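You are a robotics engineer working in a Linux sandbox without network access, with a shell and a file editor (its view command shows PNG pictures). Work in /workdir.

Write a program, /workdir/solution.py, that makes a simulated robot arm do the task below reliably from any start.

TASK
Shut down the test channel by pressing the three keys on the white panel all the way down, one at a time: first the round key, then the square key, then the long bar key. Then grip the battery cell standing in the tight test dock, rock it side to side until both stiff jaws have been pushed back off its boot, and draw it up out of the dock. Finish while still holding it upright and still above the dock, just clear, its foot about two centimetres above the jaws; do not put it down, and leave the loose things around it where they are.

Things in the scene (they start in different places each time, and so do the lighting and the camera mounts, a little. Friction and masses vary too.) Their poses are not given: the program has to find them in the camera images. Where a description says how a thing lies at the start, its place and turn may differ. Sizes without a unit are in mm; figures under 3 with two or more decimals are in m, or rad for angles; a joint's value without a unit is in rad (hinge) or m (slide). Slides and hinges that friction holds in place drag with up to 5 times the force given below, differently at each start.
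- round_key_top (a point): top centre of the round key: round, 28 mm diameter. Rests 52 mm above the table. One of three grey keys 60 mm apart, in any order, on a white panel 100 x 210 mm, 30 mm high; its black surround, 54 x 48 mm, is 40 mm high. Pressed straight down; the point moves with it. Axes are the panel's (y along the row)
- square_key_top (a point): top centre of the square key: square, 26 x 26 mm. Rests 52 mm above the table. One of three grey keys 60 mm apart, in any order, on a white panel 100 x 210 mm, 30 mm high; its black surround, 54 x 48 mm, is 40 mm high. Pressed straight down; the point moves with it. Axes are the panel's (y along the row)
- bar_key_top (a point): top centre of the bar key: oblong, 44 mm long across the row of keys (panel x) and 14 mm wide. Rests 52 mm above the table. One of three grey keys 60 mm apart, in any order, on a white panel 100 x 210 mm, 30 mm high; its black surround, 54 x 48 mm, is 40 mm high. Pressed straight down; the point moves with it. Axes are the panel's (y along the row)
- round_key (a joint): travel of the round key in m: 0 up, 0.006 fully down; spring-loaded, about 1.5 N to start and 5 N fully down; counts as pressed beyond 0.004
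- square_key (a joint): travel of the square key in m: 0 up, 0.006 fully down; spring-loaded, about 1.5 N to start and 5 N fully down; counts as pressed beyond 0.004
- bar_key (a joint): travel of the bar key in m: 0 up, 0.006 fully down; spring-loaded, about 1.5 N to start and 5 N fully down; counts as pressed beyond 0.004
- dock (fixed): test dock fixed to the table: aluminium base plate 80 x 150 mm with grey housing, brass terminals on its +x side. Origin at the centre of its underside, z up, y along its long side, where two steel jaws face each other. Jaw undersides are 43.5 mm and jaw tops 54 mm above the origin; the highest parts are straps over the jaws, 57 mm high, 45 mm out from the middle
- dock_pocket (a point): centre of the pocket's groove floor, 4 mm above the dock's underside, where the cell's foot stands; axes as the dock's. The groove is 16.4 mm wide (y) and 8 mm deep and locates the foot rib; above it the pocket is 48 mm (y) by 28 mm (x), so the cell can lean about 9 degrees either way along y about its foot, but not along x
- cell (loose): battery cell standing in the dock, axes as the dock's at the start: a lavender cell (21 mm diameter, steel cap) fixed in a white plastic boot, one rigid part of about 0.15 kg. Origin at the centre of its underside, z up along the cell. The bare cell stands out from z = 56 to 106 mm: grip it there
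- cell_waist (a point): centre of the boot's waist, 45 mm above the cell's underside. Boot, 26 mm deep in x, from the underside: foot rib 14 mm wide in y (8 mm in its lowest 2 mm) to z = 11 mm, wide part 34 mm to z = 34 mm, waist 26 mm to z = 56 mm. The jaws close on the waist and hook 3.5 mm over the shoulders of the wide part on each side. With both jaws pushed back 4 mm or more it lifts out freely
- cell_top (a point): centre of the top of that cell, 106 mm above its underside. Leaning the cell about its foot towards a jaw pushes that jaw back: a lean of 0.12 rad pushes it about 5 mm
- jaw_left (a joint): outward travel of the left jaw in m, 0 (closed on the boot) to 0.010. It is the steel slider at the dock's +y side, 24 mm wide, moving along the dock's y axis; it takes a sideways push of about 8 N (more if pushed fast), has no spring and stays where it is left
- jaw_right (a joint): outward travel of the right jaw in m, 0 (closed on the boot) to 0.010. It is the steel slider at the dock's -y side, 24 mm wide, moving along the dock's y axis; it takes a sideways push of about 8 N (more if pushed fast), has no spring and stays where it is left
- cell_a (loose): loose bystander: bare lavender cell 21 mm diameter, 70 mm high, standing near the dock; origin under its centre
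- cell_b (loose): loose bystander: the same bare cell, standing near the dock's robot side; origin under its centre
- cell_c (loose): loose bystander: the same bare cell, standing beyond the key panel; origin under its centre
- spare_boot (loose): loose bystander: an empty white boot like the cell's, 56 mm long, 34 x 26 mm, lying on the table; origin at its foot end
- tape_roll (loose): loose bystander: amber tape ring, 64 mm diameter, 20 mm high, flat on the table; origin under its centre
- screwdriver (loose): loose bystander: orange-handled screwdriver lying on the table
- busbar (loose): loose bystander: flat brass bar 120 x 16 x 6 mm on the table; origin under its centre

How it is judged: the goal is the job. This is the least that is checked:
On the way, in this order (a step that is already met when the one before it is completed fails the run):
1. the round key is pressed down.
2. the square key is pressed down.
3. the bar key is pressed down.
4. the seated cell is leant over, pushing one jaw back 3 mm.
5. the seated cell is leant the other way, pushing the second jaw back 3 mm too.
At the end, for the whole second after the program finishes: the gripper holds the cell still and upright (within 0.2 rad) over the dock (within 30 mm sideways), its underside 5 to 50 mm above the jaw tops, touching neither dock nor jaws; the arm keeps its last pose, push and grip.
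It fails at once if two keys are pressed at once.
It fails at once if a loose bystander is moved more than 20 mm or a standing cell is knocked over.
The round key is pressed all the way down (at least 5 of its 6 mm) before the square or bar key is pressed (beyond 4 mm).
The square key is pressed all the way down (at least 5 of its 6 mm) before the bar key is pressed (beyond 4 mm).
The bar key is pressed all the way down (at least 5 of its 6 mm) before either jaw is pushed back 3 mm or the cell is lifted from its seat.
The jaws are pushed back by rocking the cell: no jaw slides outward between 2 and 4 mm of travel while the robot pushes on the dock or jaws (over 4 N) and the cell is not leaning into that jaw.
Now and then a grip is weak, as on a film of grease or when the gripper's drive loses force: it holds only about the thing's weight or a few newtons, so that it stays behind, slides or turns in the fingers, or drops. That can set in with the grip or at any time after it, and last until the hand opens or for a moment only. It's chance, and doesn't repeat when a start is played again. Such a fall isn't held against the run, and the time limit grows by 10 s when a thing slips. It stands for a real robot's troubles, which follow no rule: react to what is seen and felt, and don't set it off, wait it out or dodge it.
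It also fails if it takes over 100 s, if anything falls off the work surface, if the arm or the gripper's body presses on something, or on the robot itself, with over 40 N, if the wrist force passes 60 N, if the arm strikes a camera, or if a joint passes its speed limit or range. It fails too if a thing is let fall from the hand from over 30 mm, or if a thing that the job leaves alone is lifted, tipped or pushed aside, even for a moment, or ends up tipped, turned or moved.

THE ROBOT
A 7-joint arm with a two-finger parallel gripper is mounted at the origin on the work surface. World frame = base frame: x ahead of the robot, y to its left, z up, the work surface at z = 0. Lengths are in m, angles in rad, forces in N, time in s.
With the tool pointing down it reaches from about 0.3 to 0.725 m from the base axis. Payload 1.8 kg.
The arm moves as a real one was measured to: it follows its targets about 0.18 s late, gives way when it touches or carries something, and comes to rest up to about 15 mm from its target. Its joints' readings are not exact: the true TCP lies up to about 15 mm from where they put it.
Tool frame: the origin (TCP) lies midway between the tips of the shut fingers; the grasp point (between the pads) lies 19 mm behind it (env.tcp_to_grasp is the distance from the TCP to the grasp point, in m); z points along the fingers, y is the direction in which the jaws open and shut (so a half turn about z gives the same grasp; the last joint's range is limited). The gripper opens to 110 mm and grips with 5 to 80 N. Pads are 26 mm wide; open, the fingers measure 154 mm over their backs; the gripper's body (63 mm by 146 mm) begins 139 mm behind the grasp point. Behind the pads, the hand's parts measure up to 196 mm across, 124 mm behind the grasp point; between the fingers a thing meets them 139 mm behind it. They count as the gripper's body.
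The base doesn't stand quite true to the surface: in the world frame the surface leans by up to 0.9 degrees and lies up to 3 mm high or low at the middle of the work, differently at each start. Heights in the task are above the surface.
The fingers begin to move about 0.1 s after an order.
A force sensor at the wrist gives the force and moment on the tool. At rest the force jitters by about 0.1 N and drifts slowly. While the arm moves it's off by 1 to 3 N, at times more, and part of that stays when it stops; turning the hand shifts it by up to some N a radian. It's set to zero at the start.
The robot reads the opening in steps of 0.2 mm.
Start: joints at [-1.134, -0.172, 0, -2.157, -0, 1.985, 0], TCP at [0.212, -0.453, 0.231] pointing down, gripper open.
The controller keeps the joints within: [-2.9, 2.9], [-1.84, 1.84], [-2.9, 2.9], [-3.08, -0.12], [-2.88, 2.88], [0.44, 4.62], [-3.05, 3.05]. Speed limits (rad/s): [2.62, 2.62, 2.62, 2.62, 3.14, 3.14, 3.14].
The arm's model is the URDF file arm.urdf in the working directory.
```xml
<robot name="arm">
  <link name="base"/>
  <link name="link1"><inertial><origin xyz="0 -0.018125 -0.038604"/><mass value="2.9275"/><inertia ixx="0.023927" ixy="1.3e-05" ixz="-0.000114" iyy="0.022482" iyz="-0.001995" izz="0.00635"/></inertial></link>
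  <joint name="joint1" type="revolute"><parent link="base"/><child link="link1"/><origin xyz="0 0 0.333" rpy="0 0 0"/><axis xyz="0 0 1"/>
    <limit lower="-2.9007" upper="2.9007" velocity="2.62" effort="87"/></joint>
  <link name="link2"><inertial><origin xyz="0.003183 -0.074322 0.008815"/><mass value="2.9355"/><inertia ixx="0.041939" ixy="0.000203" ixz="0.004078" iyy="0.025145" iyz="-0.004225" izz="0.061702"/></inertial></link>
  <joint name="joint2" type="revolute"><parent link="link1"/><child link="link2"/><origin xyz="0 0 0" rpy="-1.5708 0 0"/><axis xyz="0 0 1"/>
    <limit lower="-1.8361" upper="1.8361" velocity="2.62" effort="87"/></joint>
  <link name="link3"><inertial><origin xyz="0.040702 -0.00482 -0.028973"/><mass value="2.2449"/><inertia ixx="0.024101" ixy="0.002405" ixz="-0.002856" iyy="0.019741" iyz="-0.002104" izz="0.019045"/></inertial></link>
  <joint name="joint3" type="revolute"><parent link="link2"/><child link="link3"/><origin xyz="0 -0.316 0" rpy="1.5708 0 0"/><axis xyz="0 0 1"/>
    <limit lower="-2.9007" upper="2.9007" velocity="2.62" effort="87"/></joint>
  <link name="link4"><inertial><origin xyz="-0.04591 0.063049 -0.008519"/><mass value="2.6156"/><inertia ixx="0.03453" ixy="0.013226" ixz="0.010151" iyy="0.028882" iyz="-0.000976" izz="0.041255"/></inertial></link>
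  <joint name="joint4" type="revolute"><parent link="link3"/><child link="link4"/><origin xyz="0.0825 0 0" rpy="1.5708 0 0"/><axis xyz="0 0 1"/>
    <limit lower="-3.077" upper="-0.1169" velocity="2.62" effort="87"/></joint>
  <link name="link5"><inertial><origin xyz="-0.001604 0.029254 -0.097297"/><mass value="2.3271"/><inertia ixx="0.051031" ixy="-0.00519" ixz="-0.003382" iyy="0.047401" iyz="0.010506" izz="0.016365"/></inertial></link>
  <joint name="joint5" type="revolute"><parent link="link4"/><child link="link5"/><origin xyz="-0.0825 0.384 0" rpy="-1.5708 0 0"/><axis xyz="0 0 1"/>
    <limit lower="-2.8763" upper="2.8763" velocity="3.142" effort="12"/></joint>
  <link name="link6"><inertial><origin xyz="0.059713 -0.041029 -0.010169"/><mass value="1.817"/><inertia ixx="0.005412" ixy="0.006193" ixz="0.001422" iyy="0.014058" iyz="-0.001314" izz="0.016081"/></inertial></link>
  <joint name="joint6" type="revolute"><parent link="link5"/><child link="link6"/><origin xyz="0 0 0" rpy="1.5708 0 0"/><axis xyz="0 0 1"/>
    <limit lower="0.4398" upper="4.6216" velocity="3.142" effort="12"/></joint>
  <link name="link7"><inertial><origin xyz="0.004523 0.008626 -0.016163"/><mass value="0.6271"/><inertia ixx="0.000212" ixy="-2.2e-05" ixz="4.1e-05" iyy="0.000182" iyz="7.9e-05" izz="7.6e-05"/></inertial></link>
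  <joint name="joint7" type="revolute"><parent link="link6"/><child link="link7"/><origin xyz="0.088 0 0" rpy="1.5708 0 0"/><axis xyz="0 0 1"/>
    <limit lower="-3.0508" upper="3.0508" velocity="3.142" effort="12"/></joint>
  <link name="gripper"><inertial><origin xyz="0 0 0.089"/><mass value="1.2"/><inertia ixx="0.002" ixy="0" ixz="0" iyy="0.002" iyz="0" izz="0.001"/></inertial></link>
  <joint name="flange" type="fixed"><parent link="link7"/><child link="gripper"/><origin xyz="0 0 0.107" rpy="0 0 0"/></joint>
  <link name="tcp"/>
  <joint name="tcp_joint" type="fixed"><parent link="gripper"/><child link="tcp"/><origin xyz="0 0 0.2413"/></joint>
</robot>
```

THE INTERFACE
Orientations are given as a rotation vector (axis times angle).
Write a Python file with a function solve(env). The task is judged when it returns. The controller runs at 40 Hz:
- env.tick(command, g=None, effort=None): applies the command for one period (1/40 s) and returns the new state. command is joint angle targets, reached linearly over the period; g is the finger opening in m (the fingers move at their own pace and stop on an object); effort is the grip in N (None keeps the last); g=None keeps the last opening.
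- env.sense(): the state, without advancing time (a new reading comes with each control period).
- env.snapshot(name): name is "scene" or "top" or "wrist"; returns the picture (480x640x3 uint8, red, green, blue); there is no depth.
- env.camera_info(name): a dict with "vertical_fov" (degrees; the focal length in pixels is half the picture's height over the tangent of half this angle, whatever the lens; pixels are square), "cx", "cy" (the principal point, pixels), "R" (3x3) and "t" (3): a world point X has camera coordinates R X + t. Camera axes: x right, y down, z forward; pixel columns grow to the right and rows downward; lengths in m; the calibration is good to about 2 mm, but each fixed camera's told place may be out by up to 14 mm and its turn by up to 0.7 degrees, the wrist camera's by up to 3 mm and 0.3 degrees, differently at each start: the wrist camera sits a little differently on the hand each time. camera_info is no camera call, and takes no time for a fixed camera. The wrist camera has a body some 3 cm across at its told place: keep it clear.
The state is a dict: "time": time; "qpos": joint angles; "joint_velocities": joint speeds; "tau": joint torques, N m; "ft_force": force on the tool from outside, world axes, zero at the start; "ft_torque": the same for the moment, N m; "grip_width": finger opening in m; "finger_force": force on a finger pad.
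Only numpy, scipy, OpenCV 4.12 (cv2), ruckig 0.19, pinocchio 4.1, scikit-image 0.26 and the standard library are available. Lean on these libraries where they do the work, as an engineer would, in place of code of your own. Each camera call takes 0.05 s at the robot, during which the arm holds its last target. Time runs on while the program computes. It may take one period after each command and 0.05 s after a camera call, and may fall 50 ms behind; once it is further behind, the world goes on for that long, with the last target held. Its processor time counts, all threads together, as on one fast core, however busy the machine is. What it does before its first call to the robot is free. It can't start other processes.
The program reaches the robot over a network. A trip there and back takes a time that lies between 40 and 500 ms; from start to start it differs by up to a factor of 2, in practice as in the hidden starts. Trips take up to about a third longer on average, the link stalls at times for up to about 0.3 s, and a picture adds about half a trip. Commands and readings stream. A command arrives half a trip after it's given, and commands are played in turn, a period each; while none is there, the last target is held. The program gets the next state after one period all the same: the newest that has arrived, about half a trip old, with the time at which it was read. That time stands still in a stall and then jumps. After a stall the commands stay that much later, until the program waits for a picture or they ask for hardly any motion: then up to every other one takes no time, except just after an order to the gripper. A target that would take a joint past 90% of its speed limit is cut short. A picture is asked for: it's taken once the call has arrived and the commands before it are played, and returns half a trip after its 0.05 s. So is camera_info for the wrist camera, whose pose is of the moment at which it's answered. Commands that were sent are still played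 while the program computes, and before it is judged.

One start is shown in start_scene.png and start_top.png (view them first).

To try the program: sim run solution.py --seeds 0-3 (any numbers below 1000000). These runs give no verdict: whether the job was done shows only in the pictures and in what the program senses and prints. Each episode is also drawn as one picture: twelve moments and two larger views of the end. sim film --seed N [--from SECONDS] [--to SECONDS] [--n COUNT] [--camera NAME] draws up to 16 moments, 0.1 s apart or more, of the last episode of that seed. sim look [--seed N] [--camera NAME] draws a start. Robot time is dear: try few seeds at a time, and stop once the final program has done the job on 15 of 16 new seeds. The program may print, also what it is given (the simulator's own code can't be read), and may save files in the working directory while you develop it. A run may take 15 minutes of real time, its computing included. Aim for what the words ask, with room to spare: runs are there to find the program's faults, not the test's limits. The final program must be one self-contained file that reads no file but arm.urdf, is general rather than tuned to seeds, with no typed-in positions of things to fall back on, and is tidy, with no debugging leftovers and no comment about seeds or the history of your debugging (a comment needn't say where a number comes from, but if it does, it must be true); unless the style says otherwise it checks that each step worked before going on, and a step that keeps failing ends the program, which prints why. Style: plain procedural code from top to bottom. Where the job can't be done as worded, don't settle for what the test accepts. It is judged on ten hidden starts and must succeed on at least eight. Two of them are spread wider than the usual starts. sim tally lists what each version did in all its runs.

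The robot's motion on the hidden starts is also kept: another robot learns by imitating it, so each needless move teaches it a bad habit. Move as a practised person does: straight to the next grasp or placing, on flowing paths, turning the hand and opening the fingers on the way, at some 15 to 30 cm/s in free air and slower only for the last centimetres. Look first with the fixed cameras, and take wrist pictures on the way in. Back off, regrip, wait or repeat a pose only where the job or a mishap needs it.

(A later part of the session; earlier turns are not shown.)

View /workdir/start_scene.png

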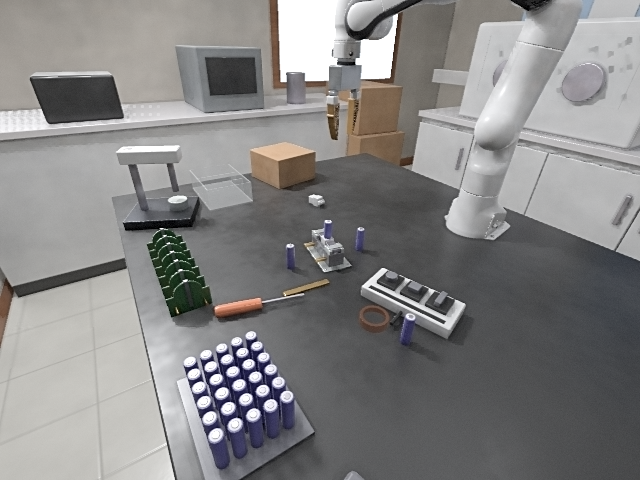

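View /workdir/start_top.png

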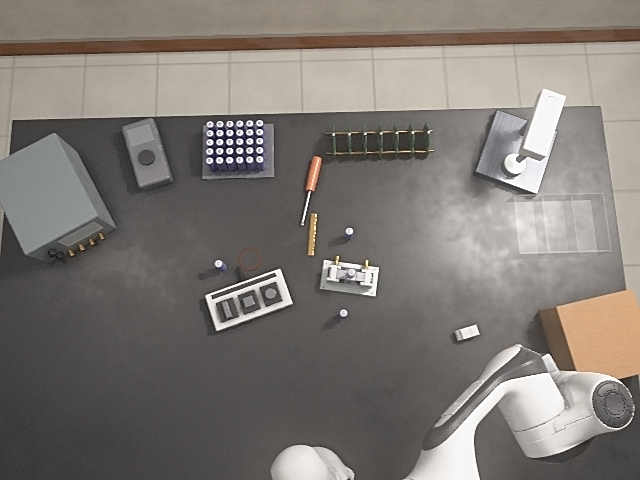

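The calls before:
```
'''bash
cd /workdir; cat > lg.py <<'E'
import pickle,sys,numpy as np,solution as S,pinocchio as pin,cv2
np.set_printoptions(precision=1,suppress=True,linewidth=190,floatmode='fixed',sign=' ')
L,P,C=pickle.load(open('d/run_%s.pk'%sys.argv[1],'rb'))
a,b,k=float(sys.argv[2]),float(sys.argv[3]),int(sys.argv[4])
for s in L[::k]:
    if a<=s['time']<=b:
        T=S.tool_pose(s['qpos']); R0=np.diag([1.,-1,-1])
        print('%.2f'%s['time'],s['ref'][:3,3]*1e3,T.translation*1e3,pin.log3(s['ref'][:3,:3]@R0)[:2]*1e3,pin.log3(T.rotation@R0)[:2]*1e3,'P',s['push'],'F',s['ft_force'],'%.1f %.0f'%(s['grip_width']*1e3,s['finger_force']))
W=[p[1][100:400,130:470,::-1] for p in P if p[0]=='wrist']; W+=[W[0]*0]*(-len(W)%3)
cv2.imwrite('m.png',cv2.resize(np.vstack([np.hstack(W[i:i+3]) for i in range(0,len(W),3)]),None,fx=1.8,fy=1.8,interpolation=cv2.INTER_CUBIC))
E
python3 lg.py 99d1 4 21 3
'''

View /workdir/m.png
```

```text
4.38 [ 442.3  252.0  179.9] [ 443.0  251.8  180.4] [ 0.0  0.0] [ 2.7 -5.8] P [ 0.0  0.0  0.0] F [-1.3 -0.2 -0.2] 0.4 0
4.42 [ 442.7  251.8  178.8] [ 443.0  251.8  180.4] [ 0.0  0.0] [ 2.7 -5.8] P [ 0.0  0.0  0.0] F [-1.4 -0.2 -0.2] 0.4 0
4.53 [ 444.2  251.4  175.1] [ 443.0  251.9  180.4] [ 0.0  0.0] [ 2.7 -5.8] P [ 0.0  0.0  0.0] F [-1.3 -0.1 -0.1] 0.4 0
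4.60 [ 446.9  250.5  167.8] [ 443.0  251.9  180.4] [ 0.0  0.0] [ 2.7 -5.8] P [ 0.0  0.0  0.0] F [-1.3 -0.2 -0.2] 0.4 0
4.67 [ 450.8  249.3  156.8] [ 442.9  251.8  180.1] [ 0.0  0.0] [ 2.3 -5.2] P [ 0.0  0.0  0.0] F [-1.5 -0.5  0.1] 0.4 0
4.75 [ 454.9  248.1  143.4] [ 443.2  251.3  177.8] [ 0.0  0.0] [ 0.9 -2.8] P [ 0.0  0.0  0.0] F [-2.2 -1.0  1.3] 0.4 0
4.83 [ 458.5  246.9  128.9] [ 445.0  250.9  172.5] [ 0.0  0.0] [-0.3 -0.5] P [ 0.0  0.0  0.0] F [-1.8 -0.3  0.6] 0.4 0
4.90 [ 461.2  246.1  114.2] [ 448.5  250.5  163.3] [ 0.0  0.0] [-1.0  0.9] P [ 0.0  0.0  0.0] F [-1.2 -0.7  1.7] 0.4 0
4.94 [ 462.7  245.7   99.7] [ 450.8  250.0  156.4] [ 0.0  0.0] [-1.3  1.4] P [ 0.0  0.0  0.0] F [-0.8 -0.0  1.7] 0.4 0
5.04 [ 463.4  245.4   87.2] [ 456.6  248.5  136.9] [ 0.0  0.0] [-1.8  2.5] P [ 0.0  0.0  0.0] F [-1.2 -1.0 -0.4] 0.4 0
5.12 [ 463.6  245.4   78.2] [ 460.3  247.4  119.8] [ 0.0  0.0] [-2.0  3.1] P [ 0.0  0.0  0.0] F [-2.7 -0.7 -0.9] 0.4 0
5.19 [ 463.7  245.3   72.4] [ 462.2  246.8  106.2] [ 0.0  0.0] [-2.0  3.5] P [ 0.0  0.0  0.0] F [-1.5 -2.1 -0.7] 0.4 0
5.26 [ 463.7  245.3   68.4] [ 463.3  246.5   93.6] [ 0.0  0.0] [-1.8  3.4] P [ 0.0  0.0  0.0] F [-0.9 -1.3 -0.5] 0.4 0
5.33 [ 463.8  245.3   64.6] [ 464.1  246.6   82.3] [ 0.0  0.0] [-1.1  2.5] P [ 0.0  0.0  0.0] F [-1.4 -0.4 -1.9] 0.4 0
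5.39 [ 463.8  245.3   60.9] [ 464.4  246.7   76.2] [ 0.0  0.0] [-0.4  1.4] P [ 0.0  0.0  0.0] F [-1.6  0.2 -1.6] 0.4 0
5.47 [ 463.8  245.3   57.7] [ 464.7  246.8   71.6] [ 0.0  0.0] [ 0.5  0.2] P [ 0.0  0.0  0.0] F [-1.8 -0.3 -0.4] 0.4 0
5.58 [ 463.8  245.3   56.4] [ 464.6  246.8   67.2] [ 0.0  0.0] [ 1.0 -0.5] P [ 0.0  0.0  0.0] F [-1.6 -0.3  0.3] 0.4 0
5.64 [ 463.8  245.3   56.3] [ 464.5  246.7   64.5] [ 0.0  0.0] [ 1.1 -0.6] P [ 0.0  0.0  0.0] F [-1.9 -0.3 -0.0] 0.4 0
5.72 [ 463.8  245.3   56.3] [ 464.5  246.7   61.0] [ 0.0  0.0] [ 1.3 -0.9] P [-0.0 -0.0 -2.2] F [-1.2 -1.0  1.9] 0.4 1
5.80 [ 463.8  245.3   56.3] [ 464.6  246.8   59.7] [ 0.0  0.0] [ 1.6 -1.4] P [-0.0 -0.0 -6.9] F [-2.2 -0.4  1.7] 0.4 1
5.87 [ 463.8  245.3   56.3] [ 464.6  246.8   59.6] [ 0.0  0.0] [ 1.6 -1.4] P [-0.0 -0.0 -7.9] F [-2.2 -0.5  2.4] 0.4 1
5.95 [ 463.8  245.3   56.3] [ 464.5  246.8   59.6] [ 0.0  0.0] [ 1.6 -1.3] P [-0.0 -0.0 -8.2] F [-1.9 -0.6  2.5] 0.4 1
6.03 [ 463.8  245.3   56.3] [ 464.2  246.6   59.2] [ 0.0  0.0] [ 1.3 -0.8] P [-0.0 -0.0 -8.5] F [-0.9  0.4  3.5] 0.4 1
6.09 [ 463.8  245.3   56.3] [ 464.1  246.6   57.8] [ 0.0  0.0] [ 1.3 -0.8] P [-0.0 -0.0 -8.8] F [-0.2  0.8  3.6] 0.4 2
6.16 [ 463.8  245.3   56.3] [ 464.2  246.6   55.8] [ 0.0  0.0] [ 1.2 -0.7] P [-0.0 -0.0 -9.1] F [-0.8  0.6  4.7] 0.4 2
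6.25 [ 463.8  245.3   56.4] [ 464.5  246.7   55.2] [ 0.0  0.0] [ 1.6 -1.2] P [-0.0 -0.0 -8.2] F [-3.7 -1.3 10.6] 0.4 5
6.33 [ 463.8  245.3   57.6] [ 464.4  246.7   55.2] [ 0.0  0.0] [ 1.5 -1.2] P [-0.0 -0.0 -2.5] F [-3.1 -1.1 10.6] 0.4 5
6.39 [ 463.7  245.0   61.6] [ 464.4  246.7   55.2] [ 0.0  0.0] [ 1.5 -1.2] P [-0.0 -0.0 -0.0] F [-3.0 -1.1 10.6] 0.4 5
6.44 [ 463.5  243.4   69.3] [ 464.4  246.7   55.2] [ 0.0  0.0] [ 1.5 -1.2] P [-0.0 -0.0 -0.0] F [-3.1 -0.9 10.5] 0.4 5
6.55 [ 462.7  238.0   79.4] [ 464.5  246.8   55.3] [ 0.0  0.0] [ 1.7 -1.4] P [-0.0 -0.0 -0.0] F [-3.1 -1.1  9.0] 0.4 5
6.61 [ 461.0  227.3   87.7] [ 464.7  246.9   56.4] [ 0.0  0.0] [ 2.3 -2.4] P [-0.0 -0.0 -0.0] F [-3.0 -0.8  3.1] 0.4 2
6.69 [ 459.0  213.4   90.0] [ 464.6  246.6   61.5] [ 0.0  0.0] [ 3.2 -3.9] P [-0.0 -0.0 -0.0] F [-0.5  0.7  0.3] 0.4 1
6.78 [ 457.1  201.1   86.1] [ 464.5  244.5   71.7] [ 0.0  0.0] [ 4.3 -5.9] P [-0.0 -0.0 -0.0] F [-2.1  0.7 -1.2] 0.4 0
6.85 [ 455.9  193.3   79.4] [ 464.3  238.1   82.9] [ 0.0  0.0] [ 3.7 -5.5] P [-0.0 -0.0 -0.0] F [-0.1  1.7  1.9] 0.4 0
6.92 [ 455.4  189.7   73.7] [ 463.1  225.8   90.9] [ 0.0  0.0] [ 2.3 -3.7] P [-0.0 -0.0 -0.0] F [-2.2  1.1  3.4] 0.4 0
6.99 [ 455.1  188.0   69.5] [ 461.3  212.4   92.0] [ 0.0  0.0] [ 0.5 -0.8] P [-0.0 -0.0 -0.0] F [-1.0 -1.2  2.7] 0.4 0
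7.07 [ 455.0  187.0   65.9] [ 458.9  199.4   86.8] [ 0.0  0.0] [-1.7  3.2] P [-0.0 -0.0 -0.0] F [-2.0 -2.2  1.6] 0.4 0
7.14 [ 454.9  186.4   62.2] [ 457.4  191.9   79.3] [ 0.0  0.0] [-1.7  3.2] P [-0.0 -0.0 -0.0] F [-1.7 -1.3  0.3] 0.4 0
7.22 [ 454.9  186.1   58.7] [ 456.4  188.9   73.2] [ 0.0  0.0] [-0.6  1.3] P [-0.0 -0.0 -0.0] F [-1.5 -0.7 -0.7] 0.4 0
7.30 [ 454.8  186.0   56.7] [ 455.9  188.1   69.6] [ 0.0  0.0] [ 0.0  0.0] P [-0.0 -0.0 -0.0] F [-1.5 -0.7 -0.3] 0.4 0
7.38 [ 454.8  186.0   56.3] [ 455.7  187.6   66.3] [ 0.0  0.0] [ 0.3 -0.5] P [-0.0 -0.0 -0.0] F [-1.1 -0.3  0.1] 0.4 0
7.44 [ 454.8  186.0   56.3] [ 455.5  187.3   63.3] [ 0.0  0.0] [ 0.4 -0.7] P [-0.0 -0.0 -0.9] F [-1.7  0.0 -0.3] 0.4 0
7.52 [ 454.8  186.0   56.3] [ 455.7  187.1   60.2] [ 0.0  0.0] [ 0.7 -1.3] P [-0.0 -0.0 -5.6] F [-1.9 -0.0  1.3] 0.4 1
7.60 [ 454.8  186.0   56.3] [ 455.8  187.2   59.1] [ 0.0  0.0] [ 0.8 -1.5] P [-0.0 -0.0 -7.8] F [-2.9 -0.3  2.4] 0.4 1
7.67 [ 454.8  186.0   56.3] [ 455.8  187.2   59.1] [ 0.0  0.0] [ 0.9 -1.6] P [-0.0 -0.0 -8.1] F [-2.6 -0.1  2.7] 0.4 1
7.74 [ 454.8  186.0   56.3] [ 455.7  187.1   59.1] [ 0.0  0.0] [ 0.7 -1.4] P [-0.0 -0.0 -8.4] F [-1.8  0.3  2.6] 0.4 1
7.78 [ 454.8  186.0   56.3] [ 455.5  187.1   58.9] [ 0.0  0.0] [ 0.6 -1.1] P [-0.0 -0.0 -8.7] F [-1.1  0.6  2.9] 0.4 1
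7.86 [ 454.8  186.0   56.3] [ 455.3  187.0   57.4] [ 0.0  0.0] [ 0.5 -0.9] P [-0.0 -0.0 -9.0] F [ 0.0  0.7  4.2] 0.4 2
7.96 [ 454.8  186.0   56.3] [ 455.4  187.0   54.7] [ 0.0  0.0] [ 0.3 -0.5] P [-0.0 -0.0 -9.3] F [-1.3  0.6  6.6] 0.4 4
8.04 [ 454.8  186.0   56.4] [ 455.6  187.1   54.5] [ 0.0  0.0] [ 0.6 -1.0] P [-0.0 -0.0 -8.4] F [-3.5 -0.3 10.6] 0.4 5
8.12 [ 454.9  186.0   57.6] [ 455.6  187.1   54.5] [ 0.0  0.0] [ 0.6 -1.0] P [-0.0 -0.0 -2.6] F [-3.2 -0.2 10.6] 0.4 5
8.19 [ 454.9  186.6   61.6] [ 455.6  187.1   54.5] [ 0.0  0.0] [ 0.6 -1.0] P [-0.0 -0.0 -0.0] F [-3.0 -0.2 10.7] 0.4 5
8.28 [ 455.4  189.5   68.8] [ 455.6  187.1   54.5] [ 0.0  0.0] [ 0.6 -1.0] P [-0.0 -0.0 -0.0] F [-3.1 -0.2 10.6] 0.4 5
8.35 [ 456.6  197.4   77.2] [ 455.7  187.1   54.6] [ 0.0  0.0] [ 0.7 -1.3] P [-0.0 -0.0 -0.0] F [-3.3 -0.6  9.3] 0.4 5
8.43 [ 458.4  209.7   83.9] [ 455.9  187.2   56.2] [ 0.0  0.0] [ 1.3 -2.5] P [-0.0 -0.0 -0.0] F [-3.0 -0.5  2.9] 0.4 2
8.48 [ 460.5  223.9   88.0] [ 455.9  187.3   59.9] [ 0.0  0.0] [ 1.9 -3.6] P [-0.0 -0.0 -0.0] F [-3.0 -1.2  1.0] 0.4 1
8.57 [ 462.7  238.6   89.9] [ 457.3  190.3   70.2] [ 0.0  0.0] [ 2.9 -5.6] P [-0.0 -0.0 -0.0] F [-1.6 -3.0 -1.3] 0.4 0
8.65 [ 465.0  253.4   89.8] [ 459.5  199.1   79.4] [ 0.0  0.0] [ 3.8 -7.1] P [-0.0 -0.0 -0.0] F [-0.9 -3.6 -0.8] 0.4 0
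8.72 [ 467.2  268.1   87.8] [ 461.1  210.6   86.0] [ 0.0  0.0] [ 4.2 -7.6] P [-0.0 -0.0 -0.0] F [-1.2 -1.5  2.1] 0.4 0
8.78 [ 469.2  281.3   83.8] [ 462.4  221.8   89.9] [ 0.0  0.0] [ 4.4 -7.7] P [-0.0 -0.0 -0.0] F [ 0.4 -0.7  0.8] 0.4 0
8.88 [ 470.7  291.4   78.6] [ 464.7  241.7   92.7] [ 0.0  0.0] [ 4.6 -7.3] P [-0.0 -0.0 -0.0] F [-1.9 -0.5 -0.5] 0.4 0
8.93 [ 471.6  297.3   73.7] [ 466.0  251.5   92.5] [ 0.0  0.0] [ 4.6 -7.0] P [-0.0 -0.0 -0.0] F [-2.3 -0.6  1.4] 0.4 0
8.99 [ 472.0  300.4   69.9] [ 467.8  264.5   90.7] [ 0.0  0.0] [ 4.4 -6.3] P [-0.0 -0.0 -0.0] F [-1.8 -1.2  1.9] 0.4 0
9.09 [ 472.3  302.3   66.7] [ 469.8  281.7   84.8] [ 0.0  0.0] [ 2.8 -3.6] P [-0.0 -0.0 -0.0] F [-2.0 -0.1  1.0] 0.4 0
9.14 [ 472.5  303.7   63.2] [ 470.1  288.1   81.0] [ 0.0  0.0] [ 1.0 -1.0] P [-0.0 -0.0 -0.0] F [-0.8  0.8  0.5] 0.4 0
9.23 [ 472.6  304.5   59.6] [ 471.2  295.7   74.5] [ 0.0  0.0] [ 0.5 -0.3] P [-0.0 -0.0 -0.0] F [-1.5  0.7 -0.8] 0.4 0
9.32 [ 472.7  304.7   57.0] [ 471.8  299.0   70.1] [ 0.0  0.0] [ 0.9 -0.7] P [-0.0 -0.0 -0.0] F [-1.2 -0.0 -0.4] 0.4 0
9.40 [ 472.7  304.7   56.3] [ 472.1  300.9   66.4] [ 0.0  0.0] [ 0.9 -0.7] P [-0.0 -0.0 -0.0] F [-1.9 -0.4  0.5] 0.4 0
9.45 [ 472.7  304.7   56.3] [ 472.2  301.7   64.2] [ 0.0  0.0] [ 0.9 -0.7] P [-0.0 -0.0 -0.2] F [-1.4 -0.2  0.4] 0.4 0
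9.53 [ 472.7  304.7   56.3] [ 472.2  302.4   61.0] [ 0.0  0.0] [ 0.8 -0.5] P [-0.0 -0.0 -3.9] F [-1.6 -1.3  1.5] 0.4 1
9.62 [ 472.7  304.7   56.3] [ 472.3  302.4   59.5] [ 0.0  0.0] [ 0.6 -0.2] P [-0.0 -0.0 -7.6] F [-2.6 -1.9  3.4] 0.4 2
9.70 [ 472.7  304.7   56.3] [ 472.5  302.5   59.7] [ 0.0  0.0] [ 0.8 -0.5] P [-0.0 -0.0 -8.0] F [-3.0 -2.0  3.3] 0.4 2
9.76 [ 472.7  304.7   56.3] [ 472.5  302.5   59.7] [ 0.0  0.0] [ 0.8 -0.5] P [-0.0 -0.0 -8.3] F [-2.9 -2.1  3.2] 0.4 2
9.82 [ 472.7  304.7   56.3] [ 472.4  302.5   59.5] [ 0.0  0.0] [ 0.5 -0.2] P [-0.0 -0.0 -8.6] F [-2.3 -1.8  3.7] 0.4 2
9.92 [ 472.7  304.7   56.3] [ 472.1  302.3   57.5] [ 0.0  0.0] [-0.5  1.3] P [-0.0 -0.0 -8.9] F [-1.0 -0.3  4.5] 0.4 2
10.00 [ 472.7  304.7   56.3] [ 472.3  302.4   55.6] [ 0.0  0.0] [-0.7  1.5] P [-0.0 -0.0 -9.0] F [-3.4 -2.2 14.3] 0.4 8
10.06 [ 472.7  304.7   57.0] [ 472.4  302.5   56.0] [ 0.0  0.0] [-0.3  1.0] P [-0.0 -0.0 -4.5] F [-3.8 -2.1 10.8] 0.4 5
10.15 [ 472.7  304.6   59.9] [ 472.5  302.5   56.0] [ 0.0  0.0] [-0.3  1.0] P [-0.0 -0.0 -0.1] F [-3.9 -2.3 10.5] 0.4 5
10.22 [ 472.5  304.0   66.4] [ 472.5  302.5   56.0] [ 0.0  0.0] [-0.3  1.0] P [-0.0 -0.0 -0.0] F [-4.0 -2.4 10.6] 0.4 5
10.30 [ 472.2  301.8   76.7] [ 472.5  302.5   56.0] [ 0.0  0.0] [-0.3  1.0] P [-0.0 -0.0 -0.0] F [-3.3 -1.9 10.0] 2.0 5
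10.38 [ 471.2  296.2   90.0] [ 473.2  302.9   56.7] [ 0.0  0.0] [ 0.6 -0.3] P [-0.0 -0.0 -0.0] F [-1.5 -1.3 -0.3] 23.3 0
10.43 [ 469.4  285.8  104.8] [ 473.8  303.4   58.1] [ 0.0  0.0] [ 1.7 -1.7] P [-0.0 -0.0 -0.0] F [-1.2 -0.2 -1.8] 45.3 0
10.49 [ 466.7  270.4  119.1] [ 474.3  303.7   62.3] [ 0.0  0.0] [ 2.5 -2.8] P [-0.0 -0.0 -0.0] F [-1.0 -0.8 -1.9] 55.8 0
10.60 [ 463.5  251.9  131.3] [ 474.2  302.3   77.9] [ 0.0  0.0] [ 3.8 -4.8] P [-0.0 -0.0 -0.0] F [-0.7  0.5 -1.1] 59.5 0
10.66 [ 460.1  232.0  141.2] [ 473.8  298.5   89.8] [ 0.0  0.0] [ 4.1 -5.3] P [-0.0 -0.0 -0.0] F [-0.4  0.4 -0.3] 60.0 0
10.75 [ 456.5  211.4  149.4] [ 473.0  285.6  110.7] [ 0.0  0.0] [ 4.4 -6.1] P [-0.0 -0.0 -0.0] F [-1.3  0.1  1.6] 60.0 0
10.82 [ 452.8  190.3  156.2] [ 471.1  268.5  126.2] [ 0.0  0.0] [ 4.2 -6.1] P [-0.0 -0.0 -0.0] F [-1.5 -0.9  0.5] 60.0 0
10.87 [ 449.1  168.8  162.0] [ 469.7  257.4  133.6] [ 0.0  0.0] [ 3.9 -5.9] P [-0.0 -0.0 -0.0] F [-2.5 -0.9  0.8] 60.0 0
10.93 [ 445.3  147.2  166.8] [ 467.3  241.2  142.2] [ 0.0  0.0] [ 3.4 -5.5] P [-0.0 -0.0 -0.0] F [-0.8 -1.5  0.2] 60.0 0
11.03 [ 441.5  125.4  171.0] [ 462.2  210.1  154.1] [ 0.0  0.0] [ 2.6 -4.3] P [-0.0 -0.0 -0.0] F [-0.8 -1.2  0.9] 60.0 0
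11.12 [ 437.7  103.5  174.6] [ 457.8  186.3  160.7] [ 0.0  0.0] [ 2.2 -3.3] P [-0.0 -0.0 -0.0] F [-2.3 -1.4 -0.1] 60.0 0
11.20 [ 433.9   81.6  177.6] [ 453.3  162.4  166.0] [ 0.0  0.0] [ 1.9 -2.4] P [-0.0 -0.0 -0.0] F [-2.8  1.0 -0.8] 60.0 0
11.28 [ 430.1   59.5  180.2] [ 449.3  140.9  170.1] [ 0.0  0.0] [ 1.8 -1.7] P [-0.0 -0.0 -0.0] F [-2.3 -0.1  0.9] 60.0 0
11.34 [ 426.3   37.5  182.4] [ 445.8  121.7  173.3] [ 0.0  0.0] [ 1.8 -1.3] P [-0.0 -0.0 -0.0] F [-1.9  0.0 -0.3] 60.0 0
11.40 [ 422.4   15.4  184.3] [ 442.8  104.8  175.8] [ 0.0  0.0] [ 1.8 -1.0] P [-0.0 -0.0 -0.0] F [-1.3 -1.0 -0.8] 60.0 0
11.46 [418.6  -6.7 185.9] [ 439.8   87.8  178.1] [ 0.0  0.0] [ 1.9 -0.9] P [-0.0 -0.0 -0.0] F [-0.8 -1.0 -1.1] 60.0 0
11.56 [414.7 -28.9 187.1] [ 434.7   58.6  181.4] [ 0.0  0.0] [ 2.1 -0.8] P [-0.0 -0.0 -0.0] F [-2.3 -0.6  0.4] 60.0 0
11.62 [410.9 -51.0 188.2] [ 431.2   39.0  183.3] [ 0.0  0.0] [ 2.2 -0.7] P [-0.0 -0.0 -0.0] F [-2.0 -1.1  0.9] 60.0 0
11.72 [407.0 -73.1 189.0] [ 426.5   12.1  185.4] [ 0.0  0.0] [ 2.3 -0.8] P [-0.0 -0.0 -0.0] F [-1.6 -1.6  0.6] 60.0 0
11.78 [403.2 -95.0 189.6] [423.1  -7.5 186.6] [ 0.0  0.0] [ 2.4 -0.8] P [-0.0 -0.0 -0.0] F [-1.0 -1.6  0.4] 60.0 0
11.88 [ 399.7 -115.1  190.0] [418.5 -34.5 187.9] [ 0.0  0.0] [ 2.4 -0.9] P [-0.0 -0.0 -0.0] F [-2.4 -1.5 -0.2] 60.0 0
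11.95 [ 396.8 -131.9  190.2] [414.7 -56.7 188.7] [ 0.0  0.0] [ 2.4 -1.0] P [-0.0 -0.0 -0.0] F [ 0.6 -1.2 -0.6] 60.0 0
11.99 [ 394.6 -144.9  190.3] [412.6 -69.0 189.1] [ 0.0  0.0] [ 2.4 -1.1] P [-0.0 -0.0 -0.0] F [-0.9 -0.3  0.1] 60.0 0
12.09 [ 393.0 -154.0  190.3] [406.7 -98.0 189.2] [ 0.0  0.0] [ 2.2 -1.4] P [-0.0 -0.0 -0.0] F [-0.2 -0.8 -0.4] 60.0 0
12.18 [ 392.1 -159.2  190.3] [ 401.3 -119.4  189.4] [ 0.0  0.0] [ 2.0 -2.0] P [-0.0 -0.0 -0.0] F [-1.5 -1.6 -0.9] 60.0 0
12.22 [ 391.8 -161.1  190.3] [ 398.6 -130.3  189.8] [ 0.0  0.0] [ 1.8 -2.8] P [-0.0 -0.0 -0.0] F [-1.8 -1.8  0.6] 60.0 0
12.32 [ 391.7 -161.4  190.3] [ 394.8 -146.8  190.7] [ 0.0  0.0] [ 1.1 -4.3] P [-0.0 -0.0 -0.0] F [-2.0 -0.9  0.1] 60.0 0
12.40 [ 391.7 -161.4  190.3] [ 393.0 -154.8  191.2] [ 0.0  0.0] [ 0.7 -5.1] P [-0.0 -0.0 -0.0] F [-2.6 -1.2 -0.8] 60.0 0
12.83 [ 391.7 -161.4  190.3] [ 391.4 -160.5  191.3] [ 0.0  0.0] [ 0.6 -5.2] P [-0.0 -0.0 -0.0] F [-1.2 -0.2  0.1] 60.0 0
12.89 [ 391.9 -161.5  189.7] [ 391.4 -160.5  191.2] [ 0.0  0.0] [ 0.7 -5.1] P [-0.0 -0.0 -0.0] F [-1.2 -0.3 -0.0] 60.0 0
12.97 [ 392.6 -162.0  186.9] [ 391.4 -160.5  191.2] [ 0.0  0.0] [ 0.7 -5.0] P [-0.0 -0.0 -0.0] F [-1.2 -0.4  0.1] 60.0 0
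13.06 [ 394.1 -162.9  180.6] [ 391.4 -160.5  191.2] [ 0.0  0.0] [ 0.7 -5.0] P [-0.0 -0.0 -0.0] F [-1.1 -0.3 -0.1] 60.0 0
13.14 [ 396.4 -164.4  170.5] [ 391.2 -160.5  190.7] [ 0.0  0.0] [ 1.1 -3.9] P [-0.0 -0.0 -0.0] F [-1.2 -0.6  0.7] 60.0 0
13.22 [ 398.7 -165.8  157.3] [ 391.5 -160.7  188.6] [ 0.0  0.0] [ 1.9 -1.8] P [-0.0 -0.0 -0.0] F [-2.1 -0.3  1.2] 60.0 0
13.28 [ 400.4 -167.0  142.6] [ 393.3 -161.8  184.2] [ 0.0  0.0] [ 2.0 -1.1] P [-0.0 -0.0 -0.0] F [-1.9 -0.5  1.0] 60.0 0
13.33 [ 401.4 -167.6  127.8] [ 395.1 -162.8  178.7] [ 0.0  0.0] [ 2.1 -0.7] P [-0.0 -0.0 -0.0] F [-1.5 -0.4  1.2] 60.0 0
13.43 [ 401.8 -167.8  114.4] [ 398.1 -164.8  162.9] [ 0.0  0.0] [ 2.9  2.0] P [-0.0 -0.0 -0.0] F [-2.0 -0.1  1.6] 60.0 0
13.51 [ 401.9 -167.9  104.0] [ 400.2 -166.1  148.4] [ 0.0  0.0] [ 3.1  3.0] P [-0.0 -0.0 -0.0] F [-1.5  0.3  0.0] 60.0 0
13.59 [ 401.9 -167.9   97.3] [ 401.8 -167.0  131.7] [ 0.0  0.0] [ 3.0  3.2] P [-0.0 -0.0 -0.0] F [-1.0 -0.6 -1.1] 60.0 0
13.67 [ 401.9 -167.9   92.8] [ 402.5 -167.4  117.7] [ 0.0  0.0] [ 2.6  2.7] P [-0.0 -0.0 -0.0] F [-1.2 -0.4 -0.7] 60.0 0
13.74 [ 401.9 -167.9   89.1] [ 403.0 -167.7  106.3] [ 0.0  0.0] [ 2.0  1.4] P [-0.0 -0.0 -0.0] F [-2.1 -0.3 -1.0] 60.0 0
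13.82 [ 401.9 -167.9   85.3] [ 403.4 -167.9   98.9] [ 0.0  0.0] [ 1.3 -0.2] P [-0.0 -0.0 -0.0] F [-2.0 -1.1 -1.3] 60.0 0
13.89 [ 401.9 -167.9   82.5] [ 403.7 -168.0   95.1] [ 0.0  0.0] [ 0.7 -1.8] P [-0.0 -0.0 -0.0] F [-1.6 -0.3 -0.5] 60.0 0
13.97 [ 401.9 -167.9   81.5] [ 403.8 -168.0   92.6] [ 0.0  0.0] [ 0.2 -2.9] P [-0.0 -0.0 -0.0] F [-2.3 -0.4  0.9] 60.0 0
14.03 [ 401.9 -167.9   81.5] [ 403.7 -168.0   90.5] [ 0.0  0.0] [ 0.0 -3.3] P [-0.0 -0.0 -0.0] F [-2.0 -0.6  0.2] 60.0 0
14.12 [ 401.9 -167.9   81.5] [ 403.5 -167.9   86.7] [ 0.0  0.0] [-0.1 -3.5] P [-0.0 -0.0 -0.0] F [-1.4 -0.5  0.0] 60.0 0
14.16 [ 401.9 -167.9   81.5] [ 403.5 -167.9   85.3] [ 0.0  0.0] [-0.3 -3.8] P [-0.0 -0.0 -0.0] F [-1.6  0.0 -0.5] 60.0 0
14.23 [ 401.9 -167.9   81.5] [ 403.6 -168.0   84.0] [ 0.0  0.0] [-0.5 -4.4] P [-0.0 -0.0 -0.0] F [-1.7 -0.5 -0.2] 60.0 0
14.34 [ 401.9 -167.9   81.5] [ 403.6 -168.0   83.9] [ 0.0  0.0] [-0.5 -4.5] P [-0.0 -0.0 -0.0] F [-1.8 -0.5  0.1] 56.9 0
14.42 [ 401.9 -167.9   81.5] [ 403.5 -168.0   83.9] [ 0.0  0.0] [-0.5 -4.5] P [-0.0 -0.0 -0.0] F [-1.6 -0.3  0.2] 34.0 0
14.47 [ 401.9 -167.9   81.5] [ 403.5 -168.0   83.8] [ 0.0  0.0] [-0.5 -4.4] P [-0.0 -0.0 -0.0] F [-1.7 -0.8  0.2] 17.4 70
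14.57 [ 401.9 -167.9   81.5] [ 403.5 -168.0   83.8] [ 0.0  0.0] [-0.5 -4.5] P [-0.0 -0.0 -0.0] F [-1.6 -0.5  0.4] 17.4 70
14.64 [ 401.9 -167.9   81.5] [ 403.5 -168.0   83.8] [ 0.0  0.0] [-0.5 -4.5] P [-0.0 -0.0 -0.0] F [-1.7 -0.6  0.1] 17.4 70
14.71 [ 401.9 -167.9   81.5] [ 403.5 -168.0   83.8] [ 0.0  0.0] [-0.5 -4.5] P [-0.0 -0.0 -0.0] F [-1.6 -0.5  0.2] 17.4 70
14.78 [ 401.9 -167.9   81.5] [ 403.5 -168.0   83.8] [ 0.0  0.0] [-0.5 -4.5] P [-0.0 -0.0 -0.0] F [-1.7 -0.4  0.2] 17.4 70
15.19 [ 401.9 -167.9   81.5] [ 403.5 -168.0   83.8] [ 0.5 -0.0] [-0.5 -4.5] P [-0.0 -0.0  0.0] F [-1.6 -0.3  0.2] 17.4 70
15.26 [ 401.9 -168.3   81.5] [ 403.5 -168.0   83.8] [ 6.0 -0.1] [-0.5 -4.5] P [-0.0 -0.0  0.0] F [-1.7 -0.5  0.2] 17.4 70
15.35 [ 401.9 -169.2   81.5] [ 403.5 -168.0   83.8] [20.3 -0.4] [-0.5 -4.5] P [-0.0 -0.0  0.0] F [-1.7 -0.6  0.3] 17.4 70
15.43 [ 401.8 -170.7   81.4] [ 403.5 -168.0   83.8] [42.7 -0.9] [-0.5 -4.5] P [-0.0 -0.0  0.0] F [-1.3 -0.1  0.6] 17.4 70
15.49 [ 401.7 -172.5   81.3] [ 403.3 -168.6   83.8] [70.0 -1.5] [-0.5 -4.4] P [-0.0 -0.0  0.0] F [-1.6  0.1  1.0] 17.4 70
15.57 [ 401.7 -174.3   81.2] [ 402.9 -169.5   83.8] [97.3 -2.1] [ 2.0 -5.3] P [-0.0 -0.4  0.0] F [-1.0  1.7  2.0] 17.4 70
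15.64 [ 401.6 -175.8   81.0] [ 402.6 -169.9   83.8] [119.7  -2.6] [14.1 -7.0] P [-0.1 -1.6  0.0] F [-0.3  1.4  0.3] 17.4 70
15.71 [ 401.6 -176.7   80.9] [ 402.3 -170.5   83.8] [134.0  -2.9] [33.2 -6.7] P [-0.1 -2.8  0.0] F [-0.4  1.8  1.6] 17.4 70
15.78 [ 401.5 -177.1   80.8] [ 402.0 -171.2   83.7] [139.5  -3.0] [58.0 -6.1] P [-0.2 -4.0  0.0] F [-1.0  3.7  1.7] 17.4 70
15.85 [ 401.5 -177.1   80.8] [ 401.9 -172.1   83.6] [140.0  -3.0] [85.5 -5.5] P [-0.2 -5.2  0.0] F [-1.6  1.9  1.1] 17.4 70
15.92 [ 401.5 -177.1   80.8] [ 401.7 -173.9   83.5] [140.0  -3.0] [104.8  -5.3] P [-0.3 -6.4  0.0] F [-0.9  2.6  0.1] 17.4 70
16.02 [ 401.5 -177.1   80.8] [ 401.5 -175.8   83.4] [140.0  -3.0] [124.0  -5.6] P [-0.3 -7.2  0.0] F [-1.6  3.0  1.0] 17.4 70
16.08 [ 401.5 -177.1   80.8] [ 401.5 -176.6   83.5] [140.0  -3.0] [128.7  -5.9] P [-0.3 -7.8  0.0] F [-0.8  4.1  0.4] 17.4 70
16.18 [ 401.5 -177.1   80.8] [ 401.4 -177.2   83.5] [140.0  -3.0] [129.3  -6.2] P [-0.4 -8.2  0.0] F [-1.1  6.2  0.9] 17.4 70
16.23 [ 401.5 -177.1   80.8] [ 401.4 -177.4   83.6] [140.0  -3.0] [129.3  -6.4] P [-0.4 -8.6  0.0] F [-1.0  6.9  0.8] 17.4 70
16.32 [ 401.5 -177.1   80.8] [ 401.4 -177.7   83.6] [140.0  -3.0] [129.6  -6.5] P [-0.4 -9.0  0.0] F [-1.2  7.5  1.1] 17.4 70
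16.39 [ 401.5 -177.1   80.8] [ 401.4 -177.8   83.6] [139.9  -3.0] [129.8  -6.5] P [-0.4 -9.1  0.0] F [-1.3  7.8  1.0] 17.4 70
16.40 [ 401.6 -176.7   80.9] [ 401.4 -177.8   83.6] [133.5  -2.9] [129.8  -6.5] P [-0.4 -8.2  0.0] F [-1.4  7.8  1.0] 17.4 70
16.55 [ 401.6 -175.2   81.1] [ 401.4 -178.0   83.6] [111.0  -2.4] [130.2  -6.6] P [-0.2 -5.6  0.0] F [-1.0  8.8  1.0] 17.4 70
16.62 [ 401.7 -172.6   81.3] [ 401.4 -178.1   83.7] [71.0 -1.5] [130.4  -6.6] P [-0.1 -2.5  0.0] F [-0.9  8.9  0.8] 17.4 70
16.70 [ 401.9 -169.1   81.5] [ 401.4 -178.1   83.7] [18.7 -0.4] [130.4  -6.6] P [-0.0 -0.4  0.0] F [-1.5  8.2  0.8] 17.4 70
16.75 [ 402.0 -165.5   81.4] [ 401.6 -177.8   83.6] [-37.0   0.8] [130.1  -6.4] P [ 0.0  0.0  0.0] F [-2.7  4.5  0.3] 17.4 70
16.85 [ 402.2 -162.2   81.2] [ 402.0 -176.9   83.3] [-86.1   1.9] [110.8  -5.0] P [ 0.1  1.2  0.0] F [-2.5  0.4  4.6] 17.4 70
16.93 [ 402.3 -160.0   81.0] [ 403.2 -175.0   83.6] [-120.5    2.6] [72.3 -4.7] P [ 0.1  2.4  0.0] F [-1.6 -1.0  1.9] 17.4 70
17.00 [ 402.3 -158.9   80.9] [ 404.0 -170.7   83.8] [-137.1    3.0] [21.4 -2.2] P [ 0.2  3.6  0.0] F [-2.3 -1.2  2.3] 17.4 70
17.03 [ 402.3 -158.7   80.8] [ 404.5 -168.7   83.8] [-140.0    3.0] [-3.8 -1.1] P [ 0.2  4.8  0.0] F [-2.9 -0.4  4.8] 17.4 70
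17.15 [ 402.3 -158.7   80.8] [ 405.1 -164.0   84.0] [-140.0    3.0] [-87.3   1.7] P [ 0.3  6.0  0.0] F [-2.9  0.2  4.9] 17.4 70
17.20 [ 402.3 -158.7   80.8] [ 405.4 -162.1   84.0] [-140.0    3.0] [-110.7    1.5] P [ 0.3  7.2  0.0] F [-1.9 -1.4  2.3] 17.4 70
17.29 [ 402.3 -158.7   80.8] [ 405.6 -159.6   83.9] [-140.0    3.0] [-133.4    1.1] P [ 0.3  8.0  0.0] F [-2.4 -2.6  2.4] 17.4 70
17.36 [ 402.3 -158.7   80.8] [ 405.7 -158.8   83.8] [-140.0    3.0] [-136.5    0.7] P [ 0.4  8.5  0.0] F [-2.5 -5.0  2.3] 17.4 70
17.44 [ 402.3 -158.7   80.8] [ 405.7 -158.5   83.8] [-140.0    3.0] [-136.5    0.5] P [ 0.4  8.9  0.0] F [-2.4 -6.4  2.5] 17.4 70
17.51 [ 402.3 -158.7   80.8] [ 405.7 -158.3   83.8] [-140.0    3.0] [-136.5    0.4] P [ 0.4  9.2  0.0] F [-2.4 -7.4  2.2] 17.4 70
17.58 [ 402.3 -158.7   80.8] [ 405.7 -158.0   83.8] [-139.5    3.0] [-136.5    0.3] P [ 0.4  9.1  0.0] F [-2.6 -8.0  2.3] 17.4 70
17.68 [ 402.3 -159.1   80.9] [ 405.7 -157.9   83.8] [-134.0    2.9] [-136.5    0.3] P [ 0.3  7.6  0.0] F [-2.7 -8.5  2.0] 17.4 70
17.73 [ 402.3 -160.0   81.0] [ 405.8 -157.8   83.8] [-119.7    2.6] [-136.5    0.2] P [ 0.2  4.6  0.0] F [-2.7 -8.6  2.0] 17.4 70
17.81 [ 402.2 -161.5   81.2] [ 405.8 -157.7   83.8] [-97.3   2.1] [-136.5    0.2] P [ 0.1  1.7  0.0] F [-2.8 -8.8  2.1] 17.4 70
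17.87 [ 402.1 -163.3   81.3] [ 405.8 -157.7   83.8] [-70.0   1.5] [-136.5    0.2] P [ 0.0  0.1  0.0] F [-2.8 -8.9  2.2] 17.4 70
17.98 [ 402.1 -165.1   81.4] [ 405.6 -158.0   83.7] [-42.7   0.9] [-135.2    0.1] P [ 0.0  0.0  0.0] F [-1.8 -4.7  2.8] 17.4 70
18.05 [ 402.0 -166.6   81.5] [ 405.4 -158.6   83.8] [-20.3   0.4] [-124.8   -1.5] P [ 0.0  0.0  0.0] F [-1.5 -1.0  2.0] 17.4 70
18.12 [ 402.0 -167.5   81.5] [ 405.0 -159.7   84.0] [-6.0  0.1] [-103.6   -4.3] P [ 0.0  0.0  0.0] F [-1.4  0.1  0.3] 17.4 70
18.20 [ 401.9 -167.9   81.5] [ 404.3 -162.1   84.0] [-0.5  0.0] [-77.3  -6.0] P [ 0.0  0.0  0.0] F [-1.8 -1.0 -0.3] 17.4 70
18.25 [ 401.9 -167.9   81.5] [ 403.8 -163.9   84.0] [ 0.0  0.0] [-59.0  -6.6] P [ 0.0  0.0  0.0] F [-2.1 -1.1  0.0] 17.4 70
18.30 [ 401.9 -167.9   81.5] [ 403.5 -165.4   84.0] [ 0.0  0.0] [-42.1  -6.9] P [ 0.0  0.0  0.0] F [-0.4 -1.1  0.7] 17.4 70
18.76 [ 401.9 -167.9   81.8] [ 403.1 -168.3   83.9] [ 0.0  0.0] [-8.7 -7.0] P [ 0.0  0.0  0.0] F [-1.1 -0.1  0.7] 17.4 70
18.82 [ 401.9 -167.9   83.7] [ 403.1 -168.3   83.9] [ 0.0  0.0] [-8.7 -7.1] P [ 0.0  0.0  0.0] F [-1.1 -0.0  0.7] 17.4 70
18.94 [ 401.9 -167.9   88.7] [ 403.1 -168.3   83.9] [ 0.0  0.0] [-8.7 -7.1] P [ 0.0  0.0  0.0] F [-1.0 -0.3  0.8] 17.4 70
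19.01 [ 401.9 -167.9   95.7] [ 403.1 -168.3   83.9] [ 0.0  0.0] [-8.7 -7.1] P [ 0.0  0.0  0.0] F [-1.2 -0.3 -0.2] 17.4 70
19.07 [ 401.9 -167.9  103.2] [ 402.9 -168.2   84.0] [ 0.0  0.0] [-8.3 -6.1] P [ 0.0  0.0  0.0] F [-1.7 -0.6 -1.8] 17.4 70
19.16 [ 401.9 -167.9  110.7] [ 402.7 -168.2   85.6] [ 0.0  0.0] [-7.5 -3.8] P [ 0.0  0.0  0.0] F [-1.9 -0.4 -2.4] 17.4 70
19.23 [ 401.9 -167.9  118.2] [ 402.8 -168.4   89.5] [ 0.0  0.0] [-7.0 -2.4] P [ 0.0  0.0  0.0] F [-1.9 -0.1 -1.7] 17.4 70
19.31 [ 401.9 -167.9  125.7] [ 402.8 -168.5   96.5] [ 0.0  0.0] [-6.5 -0.5] P [ 0.0  0.0  0.0] F [-2.4 -0.7 -2.1] 17.4 70
19.39 [ 401.9 -167.9  133.2] [ 402.8 -168.6  104.5] [ 0.0  0.0] [-6.2  0.6] P [ 0.0  0.0  0.0] F [-1.6 -0.4 -2.3] 17.4 70
19.47 [ 401.9 -167.9  140.6] [ 402.9 -168.7  112.2] [ 0.0  0.0] [-6.2  0.9] P [ 0.0  0.0  0.0] F [-2.2 -0.6 -1.8] 17.4 70
19.54 [ 401.9 -167.9  146.9] [ 403.0 -168.8  120.0] [ 0.0  0.0] [-6.4  0.8] P [ 0.0  0.0  0.0] F [-1.4 -0.6 -1.3] 17.4 70
19.62 [ 401.9 -167.9  150.4] [ 403.0 -168.9  127.8] [ 0.0  0.0] [-6.6  0.7] P [ 0.0  0.0  0.0] F [-1.2 -0.1 -1.8] 17.4 70
19.69 [ 401.9 -167.9  151.4] [ 403.0 -169.0  135.5] [ 0.0  0.0] [-6.8  0.6] P [ 0.0  0.0  0.0] F [-1.6 -0.8 -1.9] 17.4 70
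19.74 [ 401.9 -167.9  151.5] [ 402.9 -169.0  140.2] [ 0.0  0.0] [-6.8  0.7] P [ 0.0  0.0  0.0] F [-2.1 -0.5 -0.9] 17.4 70
19.84 [ 401.9 -167.9  151.5] [ 402.5 -168.8  146.9] [ 0.0  0.0] [-6.4  2.0] P [ 0.0  0.0  0.0] F [-1.9 -0.7 -0.9] 17.4 70
```

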